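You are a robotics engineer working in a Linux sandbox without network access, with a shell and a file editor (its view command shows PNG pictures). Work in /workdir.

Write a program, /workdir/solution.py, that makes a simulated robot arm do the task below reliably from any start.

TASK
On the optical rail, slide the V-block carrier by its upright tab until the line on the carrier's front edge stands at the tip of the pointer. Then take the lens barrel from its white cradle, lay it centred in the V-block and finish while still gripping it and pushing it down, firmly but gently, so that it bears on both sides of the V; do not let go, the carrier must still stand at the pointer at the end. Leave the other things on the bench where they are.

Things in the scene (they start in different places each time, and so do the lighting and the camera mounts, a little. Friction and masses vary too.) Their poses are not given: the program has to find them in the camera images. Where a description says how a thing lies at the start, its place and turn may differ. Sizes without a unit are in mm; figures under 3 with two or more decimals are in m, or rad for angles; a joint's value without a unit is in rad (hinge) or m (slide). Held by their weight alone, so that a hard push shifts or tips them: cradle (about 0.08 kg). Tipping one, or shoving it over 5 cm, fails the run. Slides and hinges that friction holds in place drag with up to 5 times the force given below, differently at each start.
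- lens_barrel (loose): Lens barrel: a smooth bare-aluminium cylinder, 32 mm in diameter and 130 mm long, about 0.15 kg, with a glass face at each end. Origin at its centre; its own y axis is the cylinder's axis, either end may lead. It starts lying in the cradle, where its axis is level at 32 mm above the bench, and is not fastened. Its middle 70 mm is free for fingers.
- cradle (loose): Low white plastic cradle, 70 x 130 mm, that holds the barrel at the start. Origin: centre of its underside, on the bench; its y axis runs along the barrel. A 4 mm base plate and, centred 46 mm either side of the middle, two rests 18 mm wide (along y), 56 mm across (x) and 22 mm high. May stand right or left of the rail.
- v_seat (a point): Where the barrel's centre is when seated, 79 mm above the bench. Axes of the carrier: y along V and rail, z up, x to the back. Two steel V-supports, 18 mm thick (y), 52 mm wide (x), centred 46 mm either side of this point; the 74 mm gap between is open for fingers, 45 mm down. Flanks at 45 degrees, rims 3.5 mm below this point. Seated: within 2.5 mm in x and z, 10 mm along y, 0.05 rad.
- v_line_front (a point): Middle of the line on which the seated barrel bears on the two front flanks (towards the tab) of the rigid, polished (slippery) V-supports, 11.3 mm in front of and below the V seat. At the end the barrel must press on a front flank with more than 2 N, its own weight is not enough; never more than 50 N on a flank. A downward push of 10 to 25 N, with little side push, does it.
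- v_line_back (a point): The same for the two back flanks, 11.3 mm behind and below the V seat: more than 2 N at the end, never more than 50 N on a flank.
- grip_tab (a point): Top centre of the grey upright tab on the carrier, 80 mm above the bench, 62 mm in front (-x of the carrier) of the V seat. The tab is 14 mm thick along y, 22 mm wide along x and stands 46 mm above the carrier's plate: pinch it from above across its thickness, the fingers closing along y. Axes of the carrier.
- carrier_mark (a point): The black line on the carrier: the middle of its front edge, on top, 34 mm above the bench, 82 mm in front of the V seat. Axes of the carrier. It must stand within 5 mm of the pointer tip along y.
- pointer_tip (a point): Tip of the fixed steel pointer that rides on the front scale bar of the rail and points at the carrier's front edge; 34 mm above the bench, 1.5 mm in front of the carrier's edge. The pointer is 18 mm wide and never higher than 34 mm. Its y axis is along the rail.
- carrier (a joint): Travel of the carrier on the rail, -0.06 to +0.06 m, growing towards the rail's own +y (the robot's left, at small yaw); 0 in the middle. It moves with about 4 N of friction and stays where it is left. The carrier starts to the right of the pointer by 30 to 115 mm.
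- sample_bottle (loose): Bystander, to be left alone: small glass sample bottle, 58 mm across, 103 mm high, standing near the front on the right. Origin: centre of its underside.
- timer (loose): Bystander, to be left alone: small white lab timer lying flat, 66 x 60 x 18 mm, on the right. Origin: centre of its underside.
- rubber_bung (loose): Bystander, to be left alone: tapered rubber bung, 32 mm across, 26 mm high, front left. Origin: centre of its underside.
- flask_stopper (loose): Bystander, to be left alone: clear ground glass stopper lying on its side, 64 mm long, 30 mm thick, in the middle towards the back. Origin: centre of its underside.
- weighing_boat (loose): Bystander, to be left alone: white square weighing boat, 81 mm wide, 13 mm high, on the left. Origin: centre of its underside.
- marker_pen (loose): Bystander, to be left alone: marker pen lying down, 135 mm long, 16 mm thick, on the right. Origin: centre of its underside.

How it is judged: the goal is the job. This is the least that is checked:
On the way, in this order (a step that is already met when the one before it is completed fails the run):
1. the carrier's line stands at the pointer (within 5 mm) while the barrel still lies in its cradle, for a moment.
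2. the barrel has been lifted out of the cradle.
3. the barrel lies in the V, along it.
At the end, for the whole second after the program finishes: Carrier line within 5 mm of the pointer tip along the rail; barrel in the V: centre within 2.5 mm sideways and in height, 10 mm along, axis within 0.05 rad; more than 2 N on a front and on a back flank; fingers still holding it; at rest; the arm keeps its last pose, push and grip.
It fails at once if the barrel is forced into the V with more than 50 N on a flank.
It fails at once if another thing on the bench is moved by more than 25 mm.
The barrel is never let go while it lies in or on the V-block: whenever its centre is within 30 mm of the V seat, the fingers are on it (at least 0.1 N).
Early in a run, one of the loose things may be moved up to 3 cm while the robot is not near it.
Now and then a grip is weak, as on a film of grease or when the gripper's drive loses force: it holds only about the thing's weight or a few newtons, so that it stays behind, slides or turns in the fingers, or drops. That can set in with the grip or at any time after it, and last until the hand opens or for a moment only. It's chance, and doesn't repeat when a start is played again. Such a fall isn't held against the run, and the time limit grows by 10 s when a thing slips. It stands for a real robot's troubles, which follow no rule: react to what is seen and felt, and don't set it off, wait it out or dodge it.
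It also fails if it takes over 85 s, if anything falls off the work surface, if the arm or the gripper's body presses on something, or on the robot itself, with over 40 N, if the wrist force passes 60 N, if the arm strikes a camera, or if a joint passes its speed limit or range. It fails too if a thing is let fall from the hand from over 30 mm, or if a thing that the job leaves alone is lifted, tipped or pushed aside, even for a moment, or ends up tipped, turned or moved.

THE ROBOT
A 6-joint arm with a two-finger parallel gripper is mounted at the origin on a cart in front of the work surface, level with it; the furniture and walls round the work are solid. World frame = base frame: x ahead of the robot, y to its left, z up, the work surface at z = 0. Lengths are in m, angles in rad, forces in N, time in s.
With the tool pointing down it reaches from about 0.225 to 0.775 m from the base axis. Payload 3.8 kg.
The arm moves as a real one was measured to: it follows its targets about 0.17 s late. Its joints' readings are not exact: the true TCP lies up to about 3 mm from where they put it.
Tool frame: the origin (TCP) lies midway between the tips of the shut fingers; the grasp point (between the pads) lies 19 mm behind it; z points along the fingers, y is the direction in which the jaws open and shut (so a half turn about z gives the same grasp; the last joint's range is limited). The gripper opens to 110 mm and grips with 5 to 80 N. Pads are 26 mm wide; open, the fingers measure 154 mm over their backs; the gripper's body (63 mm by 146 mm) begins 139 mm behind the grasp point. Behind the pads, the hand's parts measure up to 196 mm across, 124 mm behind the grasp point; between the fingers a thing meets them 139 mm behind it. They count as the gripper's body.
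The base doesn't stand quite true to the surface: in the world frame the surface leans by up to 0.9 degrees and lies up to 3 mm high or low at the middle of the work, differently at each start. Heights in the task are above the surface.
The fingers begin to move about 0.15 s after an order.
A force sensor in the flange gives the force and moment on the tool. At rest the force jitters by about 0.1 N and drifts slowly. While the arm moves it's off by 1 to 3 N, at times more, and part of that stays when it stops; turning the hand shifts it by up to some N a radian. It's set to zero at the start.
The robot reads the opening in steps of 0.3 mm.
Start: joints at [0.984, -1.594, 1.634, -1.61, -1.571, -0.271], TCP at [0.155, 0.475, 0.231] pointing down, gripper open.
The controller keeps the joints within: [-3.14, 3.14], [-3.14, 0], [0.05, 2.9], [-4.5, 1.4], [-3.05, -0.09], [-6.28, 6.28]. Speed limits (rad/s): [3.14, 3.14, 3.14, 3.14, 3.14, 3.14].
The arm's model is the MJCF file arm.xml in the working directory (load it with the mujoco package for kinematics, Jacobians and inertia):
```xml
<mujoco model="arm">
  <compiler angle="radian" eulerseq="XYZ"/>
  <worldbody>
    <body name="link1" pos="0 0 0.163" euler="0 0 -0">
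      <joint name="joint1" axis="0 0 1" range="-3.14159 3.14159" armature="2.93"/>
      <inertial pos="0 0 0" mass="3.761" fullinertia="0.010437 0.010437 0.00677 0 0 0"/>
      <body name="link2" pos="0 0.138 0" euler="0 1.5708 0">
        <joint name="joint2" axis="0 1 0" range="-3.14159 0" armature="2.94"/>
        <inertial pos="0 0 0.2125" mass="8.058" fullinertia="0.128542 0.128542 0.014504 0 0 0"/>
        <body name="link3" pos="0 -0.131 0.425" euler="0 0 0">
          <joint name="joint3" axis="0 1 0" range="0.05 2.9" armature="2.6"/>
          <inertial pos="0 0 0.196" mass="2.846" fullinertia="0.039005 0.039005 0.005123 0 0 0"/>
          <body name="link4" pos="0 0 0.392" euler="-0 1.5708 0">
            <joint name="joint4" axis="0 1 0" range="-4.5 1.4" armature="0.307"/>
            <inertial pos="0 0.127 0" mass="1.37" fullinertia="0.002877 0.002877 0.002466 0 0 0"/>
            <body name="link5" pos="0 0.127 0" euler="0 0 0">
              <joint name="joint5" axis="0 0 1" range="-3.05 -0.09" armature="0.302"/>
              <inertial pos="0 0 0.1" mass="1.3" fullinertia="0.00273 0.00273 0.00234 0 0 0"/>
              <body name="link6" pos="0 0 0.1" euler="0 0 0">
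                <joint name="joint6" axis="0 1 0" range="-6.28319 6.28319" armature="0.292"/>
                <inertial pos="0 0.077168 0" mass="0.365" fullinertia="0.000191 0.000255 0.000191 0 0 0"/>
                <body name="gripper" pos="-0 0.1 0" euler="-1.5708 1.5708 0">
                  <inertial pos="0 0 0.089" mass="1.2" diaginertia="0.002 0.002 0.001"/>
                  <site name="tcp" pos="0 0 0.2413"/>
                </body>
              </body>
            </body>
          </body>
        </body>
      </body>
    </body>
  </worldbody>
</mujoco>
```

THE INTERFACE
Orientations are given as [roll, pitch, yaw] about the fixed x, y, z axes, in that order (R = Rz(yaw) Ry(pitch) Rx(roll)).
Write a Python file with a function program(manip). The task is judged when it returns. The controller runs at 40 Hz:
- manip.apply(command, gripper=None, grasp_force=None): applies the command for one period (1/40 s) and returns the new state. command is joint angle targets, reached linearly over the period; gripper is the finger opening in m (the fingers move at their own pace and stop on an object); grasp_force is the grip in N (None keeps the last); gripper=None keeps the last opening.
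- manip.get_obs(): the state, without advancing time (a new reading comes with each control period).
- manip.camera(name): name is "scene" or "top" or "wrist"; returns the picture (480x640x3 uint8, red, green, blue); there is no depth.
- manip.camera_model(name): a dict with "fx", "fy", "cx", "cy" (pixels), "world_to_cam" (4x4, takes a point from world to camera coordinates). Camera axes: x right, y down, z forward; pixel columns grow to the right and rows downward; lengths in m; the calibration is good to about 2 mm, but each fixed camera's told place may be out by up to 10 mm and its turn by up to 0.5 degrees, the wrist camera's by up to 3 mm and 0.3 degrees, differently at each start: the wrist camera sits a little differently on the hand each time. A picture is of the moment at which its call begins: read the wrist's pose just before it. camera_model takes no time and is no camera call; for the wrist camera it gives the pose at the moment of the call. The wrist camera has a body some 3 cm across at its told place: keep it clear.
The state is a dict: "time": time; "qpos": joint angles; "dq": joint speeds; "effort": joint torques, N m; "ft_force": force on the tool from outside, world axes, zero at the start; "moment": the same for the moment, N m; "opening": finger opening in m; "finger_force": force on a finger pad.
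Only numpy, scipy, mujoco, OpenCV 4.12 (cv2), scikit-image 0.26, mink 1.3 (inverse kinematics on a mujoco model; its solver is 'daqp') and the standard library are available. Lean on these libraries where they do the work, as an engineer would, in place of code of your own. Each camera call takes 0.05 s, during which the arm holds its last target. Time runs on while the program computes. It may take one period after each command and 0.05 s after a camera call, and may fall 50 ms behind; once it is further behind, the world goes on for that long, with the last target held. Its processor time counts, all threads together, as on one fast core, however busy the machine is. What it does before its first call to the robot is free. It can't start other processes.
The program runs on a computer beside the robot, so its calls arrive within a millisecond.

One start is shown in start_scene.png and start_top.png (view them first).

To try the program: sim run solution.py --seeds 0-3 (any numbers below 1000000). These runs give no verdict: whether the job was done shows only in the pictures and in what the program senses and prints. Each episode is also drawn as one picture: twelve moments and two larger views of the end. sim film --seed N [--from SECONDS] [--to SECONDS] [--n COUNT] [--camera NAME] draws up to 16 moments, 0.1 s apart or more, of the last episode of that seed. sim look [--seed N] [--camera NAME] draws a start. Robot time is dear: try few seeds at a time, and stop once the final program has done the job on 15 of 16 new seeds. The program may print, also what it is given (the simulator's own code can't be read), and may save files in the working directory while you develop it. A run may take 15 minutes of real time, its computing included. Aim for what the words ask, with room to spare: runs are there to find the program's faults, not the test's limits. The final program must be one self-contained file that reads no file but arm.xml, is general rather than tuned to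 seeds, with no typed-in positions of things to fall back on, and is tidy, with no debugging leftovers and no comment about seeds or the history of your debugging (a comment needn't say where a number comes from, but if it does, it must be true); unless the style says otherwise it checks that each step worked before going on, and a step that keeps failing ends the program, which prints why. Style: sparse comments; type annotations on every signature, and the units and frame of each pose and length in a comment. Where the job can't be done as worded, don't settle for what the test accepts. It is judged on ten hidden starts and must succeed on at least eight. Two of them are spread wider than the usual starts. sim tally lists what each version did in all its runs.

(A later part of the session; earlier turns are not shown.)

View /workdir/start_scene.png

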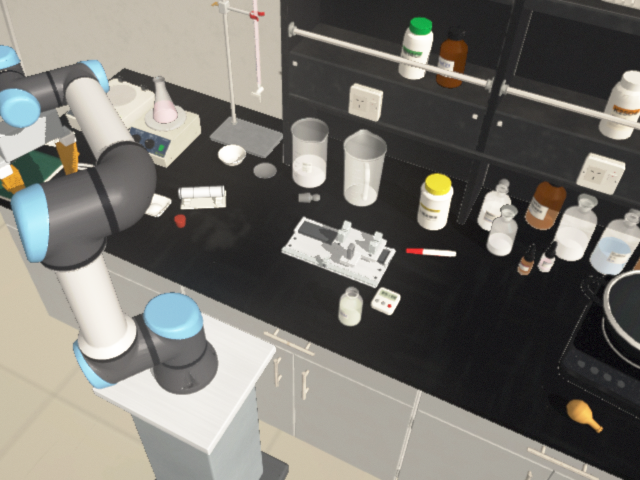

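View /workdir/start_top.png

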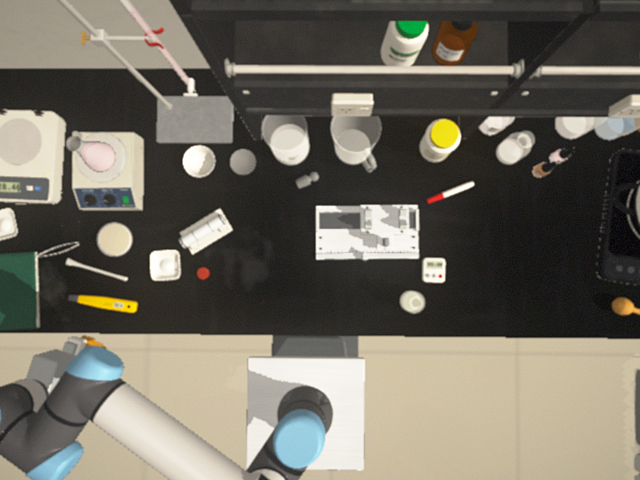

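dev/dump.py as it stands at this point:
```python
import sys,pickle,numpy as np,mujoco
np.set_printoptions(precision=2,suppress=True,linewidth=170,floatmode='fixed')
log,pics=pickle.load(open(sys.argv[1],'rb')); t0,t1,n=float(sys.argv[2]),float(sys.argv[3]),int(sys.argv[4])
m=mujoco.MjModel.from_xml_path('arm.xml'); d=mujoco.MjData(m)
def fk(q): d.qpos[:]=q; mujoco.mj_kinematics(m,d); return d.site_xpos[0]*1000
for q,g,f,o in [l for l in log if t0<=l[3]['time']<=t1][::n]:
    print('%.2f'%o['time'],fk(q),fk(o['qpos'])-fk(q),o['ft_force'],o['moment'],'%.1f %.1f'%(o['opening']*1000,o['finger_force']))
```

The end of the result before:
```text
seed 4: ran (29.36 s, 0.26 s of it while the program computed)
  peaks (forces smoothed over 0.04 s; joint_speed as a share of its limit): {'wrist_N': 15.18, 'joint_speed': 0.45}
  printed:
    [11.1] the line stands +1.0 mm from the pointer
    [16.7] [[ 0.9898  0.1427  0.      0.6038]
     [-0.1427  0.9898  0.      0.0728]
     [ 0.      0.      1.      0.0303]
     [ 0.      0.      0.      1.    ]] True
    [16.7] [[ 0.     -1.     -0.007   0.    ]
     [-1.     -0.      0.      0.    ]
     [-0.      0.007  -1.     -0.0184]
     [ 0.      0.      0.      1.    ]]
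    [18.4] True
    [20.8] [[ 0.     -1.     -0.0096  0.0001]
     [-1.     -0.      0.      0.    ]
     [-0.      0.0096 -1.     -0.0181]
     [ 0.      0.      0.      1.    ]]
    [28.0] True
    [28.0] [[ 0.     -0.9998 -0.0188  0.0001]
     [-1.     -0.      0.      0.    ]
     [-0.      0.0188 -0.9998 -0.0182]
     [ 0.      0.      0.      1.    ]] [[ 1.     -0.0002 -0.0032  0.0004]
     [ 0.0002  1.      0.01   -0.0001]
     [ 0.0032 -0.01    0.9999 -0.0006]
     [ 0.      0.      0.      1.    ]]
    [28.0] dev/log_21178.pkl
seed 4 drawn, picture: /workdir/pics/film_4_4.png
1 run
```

```bash
cd /workdir; python3 dev/dump.py dev/log_21178.pkl 5.5 9.6 8; echo;  python3 dev/dump.py dev/log_21178.pkl 14.5 28 5; python3 -c "
import pickle,cv2,numpy as np
l,p=pickle.load(open('dev/log_21178.pkl','rb')); im=[x[1][...,::-1] for x in p[-6:]]
cv2.imwrite('m.png',np.vstack([np.hstack(im[i:i+2]) for i in (0,2,4)]))"
```

View /workdir/m.png

View /workdir/pics/film_4_4.png

```text
5.51 [ 462.90 -242.23   51.30] [-0.02  0.01  0.09] [1.29 6.00 0.87] [ 0.17 -0.04  0.06] 45.1 0.0
5.71 [ 462.90 -242.23   51.30] [0.00 0.00 0.01] [1.32 5.98 0.64] [ 0.17 -0.04  0.05] 45.1 0.0
5.91 [ 462.90 -242.23   51.30] [-0.04 -0.17  0.02] [ 0.61  1.59 -1.23] [-1.26  0.16  0.05] 12.6 25.8
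6.11 [ 462.95 -241.98   51.28] [-0.11 -0.52  0.04] [ 0.86  3.86 -0.60] [-0.59  0.01  0.06] 12.6 25.0
6.31 [ 463.34 -239.97   51.23] [-0.42 -2.27  0.12] [ 0.71 -1.43 -2.60] [-2.20  0.09  0.06] 12.6 25.0
6.51 [ 464.15 -236.00   51.08] [-0.94 -4.63  0.27] [-0.23 -6.43 -3.78] [-3.77  0.44  0.05] 12.6 25.0
6.71 [ 465.20 -230.20   50.98] [-1.21 -6.14  0.31] [-1.69 -6.94 -1.89] [-3.73  0.92  0.04] 12.6 25.0
6.91 [ 466.46 -222.89   50.92] [-1.42 -7.35  0.34] [-2.01 -6.10 -0.90] [-3.69  1.19  0.05] 12.6 25.0
7.11 [ 467.89 -214.45   50.88] [-1.57 -8.27  0.33] [-3.30 -6.45 -0.56] [-3.66  1.33  0.05] 12.6 25.0
7.31 [ 469.43 -205.30   50.85] [-1.65 -8.83  0.32] [-1.92 -6.26  0.33] [-3.66  1.35  0.05] 12.6 25.0
7.51 [ 470.99 -195.93   50.82] [-1.66 -9.01  0.30] [-3.43 -6.12 -0.42] [-3.65  1.40  0.05] 12.6 25.0
7.71 [ 472.49 -186.79   50.79] [-1.58 -8.82  0.31] [-2.19 -6.38  0.16] [-3.67  1.27  0.04] 12.6 25.0
7.91 [ 473.96 -178.37   50.75] [-1.54 -8.27  0.30] [-2.58 -5.25 -0.22] [-3.65  1.26  0.05] 12.6 25.0
8.11 [ 475.13 -171.09   50.73] [-1.33 -7.38  0.28] [-3.25 -6.19 -0.39] [-3.64  1.29  0.05] 12.6 25.0
8.31 [ 476.08 -165.25   50.70] [-1.11 -6.24  0.30] [-2.24 -5.74  0.26] [-3.63  1.18  0.05] 12.6 25.0
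8.51 [ 476.68 -161.20   50.68] [-0.79 -4.87  0.30] [-2.51 -5.69 -0.70] [-3.65  1.03  0.04] 12.6 25.0
8.71 [ 476.99 -159.07   50.63] [-0.51 -3.37  0.32] [-1.42 -6.38 -0.41] [-3.68  0.85  0.04] 12.6 25.0
8.91 [ 477.00 -158.79   50.60] [-0.25 -1.99  0.34] [-1.37 -6.50  0.16] [-3.67  0.83  0.03] 12.6 25.0
9.11 [ 476.97 -158.78   50.58] [-0.19 -1.71  0.35] [-1.22 -6.81  0.18] [-3.67  0.78  0.05] 12.6 25.0
9.31 [ 476.96 -158.78   50.57] [-0.18 -1.69  0.35] [-1.35 -7.00  0.28] [-3.68  0.75  0.05] 12.6 25.0
9.51 [ 476.96 -158.78   50.57] [-0.02 -0.04 -0.00] [1.00 5.24 0.63] [ 0.15 -0.03  0.06] 43.1 0.0

14.51 [603.62  73.11  64.96] [ 0.24 -0.30  5.96] [ 1.11 -0.54  1.15] [-0.01 -0.02 -0.01] 58.0 0.0
14.63 [603.29  73.60  54.16] [ 0.53 -0.54 11.55] [1.04 0.17 1.60] [-0.01 -0.03 -0.01] 58.0 0.0
14.76 [603.21  73.71  51.69] [ 0.14 -0.24  5.38] [ 1.08 -1.04 -0.07] [-0.02 -0.02 -0.01] 58.0 0.0
14.88 [603.21  73.71  51.69] [-0.07 -0.04  1.23] [ 1.29 -0.02 -0.21] [-0.01 -0.03 -0.01] 58.0 0.0
15.01 [603.21  73.71  51.69] [-0.03 -0.01  0.26] [ 1.01 -0.69  0.32] [-0.03 -0.03 -0.01] 58.0 0.0
15.13 [603.21  73.71  50.17] [ 0.01 -0.01  1.49] [ 1.39 -0.77  0.18] [-0.03 -0.02 -0.00] 58.0 0.0
15.26 [603.21  73.71  45.83] [0.07 0.01 4.43] [ 1.50 -0.87  0.49] [-0.04 -0.03 -0.01] 58.0 0.0
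15.38 [603.21  73.71  39.34] [ 0.09 -0.00  7.21] [ 1.39 -0.10  1.14] [-0.01 -0.01 -0.01] 58.0 0.0
15.51 [603.21  73.71  31.69] [ 0.06 -0.01  8.98] [ 0.97 -0.45 -0.07] [-0.02 -0.03 -0.01] 58.0 0.0
15.63 [603.21  73.71  24.04] [ 0.06 -0.01  9.44] [ 0.74 -0.66  0.79] [-0.02 -0.02 -0.01] 58.0 0.0
15.76 [603.21  73.71  17.55] [0.02 0.00 8.45] [ 1.26 -0.08  0.34] [-0.01 -0.03 -0.01] 58.0 0.0
15.88 [603.21  73.71  13.21] [ 0.03 -0.01  6.21] [ 1.08 -1.25  0.86] [-0.02 -0.02 -0.01] 58.0 0.0
16.01 [603.21  73.71  11.69] [-0.07  0.01  2.95] [ 0.85 -0.72 -0.39] [-0.02 -0.03 -0.01] 58.0 0.0
16.13 [603.21  73.71  11.69] [-0.07  0.00  0.73] [ 0.72 -0.39  0.04] [-0.03 -0.02 -0.00] 58.0 0.0
16.26 [603.21  73.71  11.69] [-0.02  0.01  0.16] [ 0.59 -0.43  0.17] [-0.03 -0.00 -0.00] 58.0 0.0
16.38 [603.21  73.71  11.69] [-0.01  0.00  0.03] [ 0.42 -0.60  0.03] [-0.03 -0.00  0.01] 58.0 0.0
16.51 [603.21  73.71  11.69] [0.00 0.01 0.01] [ 0.14 -0.45  0.15] [-0.03  0.00  0.00] 48.9 0.0
16.63 [603.21  73.71  11.69] [-0.01 -0.01  0.01] [ 0.31 -0.32  0.55] [-0.03  0.07 -0.00] 28.7 60.0
16.81 [603.21  73.71  11.69] [-0.00 -0.01  0.02] [ 0.02 -0.66  0.54] [-0.02  0.06 -0.00] 28.7 60.0
16.93 [603.21  73.71  11.62] [-0.01 -0.01  0.08] [ 0.31 -0.50  0.66] [-0.03  0.07 -0.00] 28.7 60.0
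17.06 [603.21  73.71  11.45] [-0.00  0.01  0.22] [-0.50 -0.57  1.61] [-0.02  0.26 -0.00] 28.7 60.0
17.18 [603.19  73.71  11.30] [ 0.03 -0.01  0.33] [-1.57 -0.18  3.73] [-0.02  0.58 -0.00] 28.7 60.0
17.31 [603.17  73.71  11.17] [ 0.12 -0.01  0.43] [-1.63 -0.48  4.86] [-0.00  0.62 -0.00] 28.7 60.0
17.43 [603.14  73.71  11.07] [ 0.18 -0.02  0.51] [-1.98 -0.33  6.05] [ 0.01  0.73 -0.01] 28.7 60.0
17.56 [603.10  73.72  10.98] [ 0.23 -0.02  0.56] [-1.72 -0.29  7.37] [ 0.01  0.82 -0.01] 28.7 60.0
17.68 [603.07  73.72  10.91] [ 0.27 -0.02  0.62] [-2.07 -0.16  8.25] [ 0.01  0.91 -0.01] 28.7 60.0
17.81 [603.03  73.73  10.85] [ 0.30 -0.03  0.66] [-2.12 -0.14  9.08] [ 0.01  0.97 -0.02] 28.7 60.0
17.93 [603.00  73.73  10.80] [ 0.34 -0.04  0.69] [-2.49 -0.19  9.40] [ 0.01  0.99 -0.01] 28.7 59.9
18.06 [602.96  73.74  10.75] [ 0.37 -0.04  0.73] [-2.41 -0.17 10.02] [ 0.02  1.00 -0.01] 28.7 59.9
18.18 [602.92  73.74  10.71] [ 0.42 -0.04  0.77] [-2.66 -0.45 10.23] [ 0.01  0.98 -0.02] 28.7 59.9
18.31 [602.88  73.75  10.68] [ 0.43 -0.04  0.79] [-2.15 -0.25 10.26] [ 0.00  0.94 -0.01] 28.7 59.9
18.43 [602.86  73.75  11.72] [ 0.46 -0.05 -0.25] [-2.15 -0.36 10.30] [ 0.00  0.89 -0.01] 28.7 59.9
18.56 [602.86  73.75  23.22] [ -0.12   0.02 -10.75] [-0.07 -0.48 -2.32] [-0.03  0.01 -0.01] 28.7 60.0
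18.68 [602.86  73.75  45.12] [ -0.35   0.02 -23.45] [-0.28  0.30 -2.99] [-0.04 -0.01  0.00] 28.7 60.0
18.81 [602.86  73.75  72.83] [ -0.13  -0.00 -32.08] [ 0.44 -1.03 -3.62] [-0.02 -0.02 -0.00] 28.7 60.0
18.93 [602.86  73.75 100.54] [  0.18  -0.02 -34.26] [ 1.17 -0.02 -1.28] [-0.03 -0.03 -0.01] 28.7 60.0
19.06 [602.86  73.75 122.44] [  0.41  -0.03 -29.29] [ 0.95 -0.05 -1.76] [-0.03 -0.04 -0.01] 28.7 60.0
19.18 [602.86  73.75 133.94] [  0.44  -0.03 -18.22] [ 1.08  0.24 -1.17] [-0.02 -0.02 -0.01] 28.7 60.0
19.31 [602.31  71.66 135.00] [ 0.89  1.99 -5.72] [ 1.54 -0.75 -0.76] [ 0.00 -0.04 -0.01] 28.7 60.0
19.43 [599.02  59.16 135.00] [ 3.24 12.07 -1.37] [ 1.05  0.88 -1.43] [ 0.16 -0.06 -0.01] 28.7 60.0
19.56 [593.07  36.49 135.00] [ 6.33 24.21 -0.44] [ 1.43  1.23 -1.19] [ 0.20 -0.08 -0.01] 28.7 60.0
19.68 [585.01   5.78 135.00] [ 9.22 34.75 -0.19] [ 1.54  0.34 -0.44] [ 0.15 -0.07 -0.01] 28.7 60.0
19.81 [575.59 -30.07 135.00] [11.38 42.14 -0.12] [ 0.32  2.26 -0.64] [ 0.10 -0.06 -0.01] 28.7 60.0
19.93 [565.71 -67.69 135.00] [12.50 45.61 -0.08] [ 1.90  0.71 -0.96] [ 0.05 -0.03 -0.02] 28.7 60.0
20.06 [ 556.30 -103.54  135.00] [12.42 44.83 -0.07] [ 2.12 -0.57 -0.41] [-0.05 -0.01 -0.01] 28.7 60.0
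20.18 [ 548.23 -134.24  135.00] [11.09 39.88 -0.09] [ 1.54 -0.76 -0.62] [-0.12  0.01 -0.00] 28.7 60.0
20.31 [ 542.28 -156.92  135.00] [ 8.65 31.18 -0.10] [ 1.12 -1.14 -0.91] [-0.18  0.01 -0.01] 28.7 60.0
20.43 [ 538.99 -169.42  135.00] [ 5.39 19.53 -0.14] [ 1.32 -0.74 -1.80] [-0.20  0.02 -0.01] 28.7 60.0
20.56 [ 538.44 -171.51  135.00] [ 1.89  6.94 -0.15] [ 0.82 -1.58 -1.42] [-0.25  0.03 -0.01] 28.7 60.0
20.68 [ 538.44 -171.51  135.00] [ 0.38  1.62 -0.15] [ 0.25 -0.51 -1.14] [-0.10  0.02 -0.01] 28.7 60.0
20.81 [ 538.44 -171.51  135.00] [ 0.02  0.38 -0.13] [ 0.39 -0.06 -1.33] [-0.06 -0.01 -0.01] 28.7 60.0
20.98 [ 538.45 -171.50  131.55] [-0.04  0.06  3.12] [ 0.58  0.15 -0.73] [-0.04  0.00 -0.01] 28.7 60.0
21.11 [ 538.45 -171.48  121.89] [ 0.00 -0.01  9.69] [ 0.01  0.08 -0.26] [-0.02  0.02  0.00] 28.7 60.0
21.23 [ 538.46 -171.45  107.92] [ 0.07 -0.07 15.45] [ 0.64 -0.36 -0.41] [-0.06 -0.00 -0.00] 28.7 60.0
21.36 [ 538.46 -171.41   92.42] [ 0.07 -0.09 18.31] [ 0.18  0.75 -0.96] [-0.04 -0.01 -0.00] 28.7 60.0
21.48 [ 538.47 -171.38   78.45] [ 0.04 -0.07 17.53] [ 0.40  0.41 -0.43] [-0.04 -0.01 -0.01] 28.7 60.0
21.61 [ 538.47 -171.36   68.79] [-0.04 -0.01 13.38] [ 0.33 -0.60 -1.46] [-0.04 -0.01 -0.00] 28.7 60.0
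21.73 [ 538.47 -171.35   65.34] [-0.15  0.06  6.47] [ 0.43 -0.31 -2.13] [-0.05 -0.01 -0.01] 28.7 60.0
21.86 [ 538.47 -171.35   65.34] [-0.17  0.08  1.53] [ 0.32  0.50 -1.69] [-0.04  0.01 -0.01] 28.7 60.0
21.98 [ 538.47 -171.35   65.34] [-0.13  0.06  0.23] [ 0.55 -0.11 -0.44] [-0.04  0.00 -0.01] 28.7 60.0
22.11 [ 538.47 -171.35   65.34] [-0.10  0.06 -0.05] [ 1.02  0.04 -1.03] [-0.04 -0.01 -0.02] 28.7 60.0
22.23 [ 538.47 -171.35   65.23] [-0.08  0.05 -0.00] [ 0.96 -0.11 -0.82] [-0.04 -0.01 -0.01] 28.7 60.0
22.36 [ 538.48 -171.35   64.98] [-0.08  0.06  0.14] [ 1.06  0.08 -0.64] [-0.04 -0.00 -0.00] 28.7 60.0
22.48 [ 538.48 -171.35   64.72] [-0.09  0.05  0.18] [ 0.90  0.27 -0.68] [-0.04 -0.01 -0.02] 28.7 60.0
22.61 [ 538.48 -171.35   64.47] [-0.09  0.05  0.18] [ 1.06  0.03 -1.03] [-0.04 -0.01 -0.01] 28.7 60.0
22.73 [ 538.48 -171.35   64.21] [-0.08  0.05  0.20] [ 0.96 -0.09 -0.66] [-0.04 -0.01 -0.01] 28.7 60.0
22.86 [ 538.47 -171.35   63.96] [-0.09  0.05  0.19] [ 0.81 -0.08 -1.08] [-0.05 -0.01 -0.00] 28.7 60.0
22.98 [ 538.48 -171.35   63.70] [-0.09  0.04  0.20] [ 1.11 -0.35 -1.19] [-0.05 -0.01 -0.01] 28.7 60.0
23.11 [ 538.48 -171.35   63.45] [-0.08  0.05  0.19] [ 1.14  0.08 -0.72] [-0.05 -0.01 -0.02] 28.7 60.0
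23.23 [ 538.48 -171.35   63.19] [-0.08  0.05  0.20] [ 0.92  0.04 -0.56] [-0.05 -0.01 -0.00] 28.7 60.0
23.36 [ 538.48 -171.35   62.94] [-0.09  0.05  0.19] [ 0.69 -0.09 -0.48] [-0.05 -0.00 -0.01] 28.7 60.0
23.48 [ 538.48 -171.35   62.69] [-0.09  0.05  0.19] [ 0.75 -0.18 -0.42] [-0.05 -0.00 -0.01] 28.7 60.0
23.61 [ 538.47 -171.35   62.44] [-0.09  0.06  0.18] [ 0.76 -0.28 -0.84] [-0.05 -0.00 -0.01] 28.7 60.0
23.73 [ 538.47 -171.35   62.18] [-0.10  0.05  0.18] [ 0.75 -0.48 -0.23] [-0.05  0.00 -0.01] 28.7 60.0
23.86 [ 538.47 -171.35   61.93] [-0.09  0.05  0.19] [ 0.70 -0.33 -0.69] [-0.05  0.00 -0.00] 28.7 60.0
23.98 [ 538.47 -171.35   61.68] [-0.09  0.05  0.18] [ 0.34 -0.28 -0.82] [-0.05  0.01 -0.01] 28.7 60.0
24.11 [ 538.46 -171.35   61.43] [-0.08  0.04  0.20] [ 0.68 -0.18 -0.72] [-0.06  0.01 -0.00] 28.7 60.0
24.23 [ 538.46 -171.35   61.18] [-0.08  0.04  0.20] [ 0.50 -0.67 -0.50] [-0.05  0.01 -0.00] 28.7 60.0
24.36 [ 538.45 -171.34   60.93] [-0.06  0.04  0.21] [ 0.87 -0.19 -0.56] [-0.07 -0.06  0.01] 28.7 60.0
24.48 [ 538.45 -171.34   60.68] [0.00 0.02 0.26] [ 1.08 -0.24 -0.20] [-0.09 -0.14  0.01] 28.7 60.0
24.61 [ 538.46 -171.35   60.44] [ 0.06 -0.00  0.32] [ 1.33 -0.04  0.33] [-0.10 -0.22  0.03] 28.7 60.0
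24.73 [ 538.46 -171.35   60.20] [ 0.11 -0.03  0.36] [ 1.74 -0.22  0.64] [-0.13 -0.30  0.04] 28.7 60.0
24.86 [ 538.48 -171.35   59.97] [ 0.16 -0.04  0.39] [ 1.64 -0.38  1.10] [-0.13 -0.38  0.05] 28.7 60.0
24.98 [ 538.49 -171.35   59.75] [ 0.21 -0.06  0.44] [ 2.07 -0.28  1.40] [-0.15 -0.44  0.06] 28.7 60.0
25.11 [ 538.51 -171.35   59.53] [ 0.27 -0.09  0.50] [ 2.55 -0.49  2.07] [-0.17 -0.55  0.06] 28.7 60.0
25.23 [ 538.53 -171.36   59.32] [ 0.35 -0.12  0.60] [2.26 0.36 3.64] [-0.08 -0.48  0.01] 28.7 60.0
25.36 [ 538.54 -171.36   59.15] [ 0.37 -0.13  0.69] [0.43 0.85 6.56] [ 0.17 -0.00  0.02] 28.7 60.0
25.48 [ 538.53 -171.36   59.02] [ 0.40 -0.13  0.76] [-0.22  1.28  8.72] [0.34 0.33 0.02] 28.7 60.0
25.61 [ 538.50 -171.35   58.92] [ 0.44 -0.15  0.85] [-1.03  1.75 10.37] [0.47 0.55 0.03] 28.7 60.0
25.73 [ 538.47 -171.35   58.84] [ 0.48 -0.17  0.91] [-1.66  1.99 11.53] [0.55 0.67 0.02] 28.7 60.0
25.86 [ 538.42 -171.34   58.78] [ 0.51 -0.18  0.93] [-1.73  2.02 12.50] [0.58 0.73 0.02] 28.7 60.0
25.98 [ 538.38 -171.33   58.72] [ 0.56 -0.20  1.00] [-1.75  2.09 13.08] [0.59 0.73 0.02] 28.7 60.0
26.11 [ 538.34 -171.32   58.68] [ 0.59 -0.20  1.02] [-1.48  2.19 13.67] [0.62 0.72 0.02] 28.7 60.0
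26.23 [ 538.30 -171.32   58.64] [ 0.64 -0.20  1.06] [-1.28  2.56 13.81] [0.62 0.69 0.02] 28.7 60.0
26.36 [ 538.26 -171.31   58.61] [ 0.66 -0.22  1.08] [-1.49  2.21 14.00] [0.62 0.64 0.02] 28.7 60.0
26.48 [ 538.22 -171.30   58.57] [ 0.69 -0.22  1.11] [-1.22  2.31 14.12] [0.63 0.59 0.02] 28.7 60.0
26.61 [ 538.19 -171.30   58.54] [ 0.73 -0.23  1.14] [-0.80  2.27 14.39] [0.64 0.54 0.02] 28.7 60.0
26.73 [ 538.16 -171.29   58.52] [ 0.75 -0.23  1.15] [-0.94  2.12 14.58] [0.64 0.50 0.02] 28.7 60.0
26.86 [ 538.13 -171.28   58.49] [ 0.79 -0.25  1.18] [-0.56  2.09 14.85] [0.65 0.46 0.02] 28.7 60.0
26.98 [ 538.10 -171.28   58.47] [ 0.81 -0.24  1.19] [-0.61  2.37 14.83] [0.65 0.41 0.01] 28.7 60.0
27.11 [ 538.07 -171.27   58.45] [ 0.83 -0.26  1.22] [-0.48  2.14 15.01] [0.65 0.36 0.02] 28.7 60.0
27.23 [ 538.04 -171.27   58.43] [ 0.85 -0.27  1.23] [-0.29  2.47 15.04] [0.64 0.31 0.02] 28.7 60.0
27.36 [ 538.02 -171.27   58.42] [ 0.86 -0.26  1.23] [-0.24  2.24 15.21] [0.64 0.27 0.02] 28.7 60.0
27.48 [ 538.00 -171.26   58.40] [ 0.89 -0.27  1.25] [-0.09  2.31 15.30] [0.65 0.23 0.02] 28.7 60.0
27.61 [ 537.98 -171.26   58.39] [ 0.90 -0.27  1.26] [-0.29  2.53 15.02] [0.64 0.19 0.02] 28.7 59.9
27.73 [ 537.96 -171.25   58.38] [ 0.92 -0.28  1.28] [ 0.08  2.43 15.34] [0.64 0.17 0.02] 28.7 59.9
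27.86 [ 537.95 -171.25   58.36] [ 0.93 -0.28  1.27] [ 0.32  2.49 15.16] [0.64 0.14 0.02] 28.7 60.0
27.98 [ 537.93 -171.25   58.35] [ 0.94 -0.28  1.29] [ 0.26  2.38 15.23] [0.63 0.11 0.00] 28.7 60.0
```

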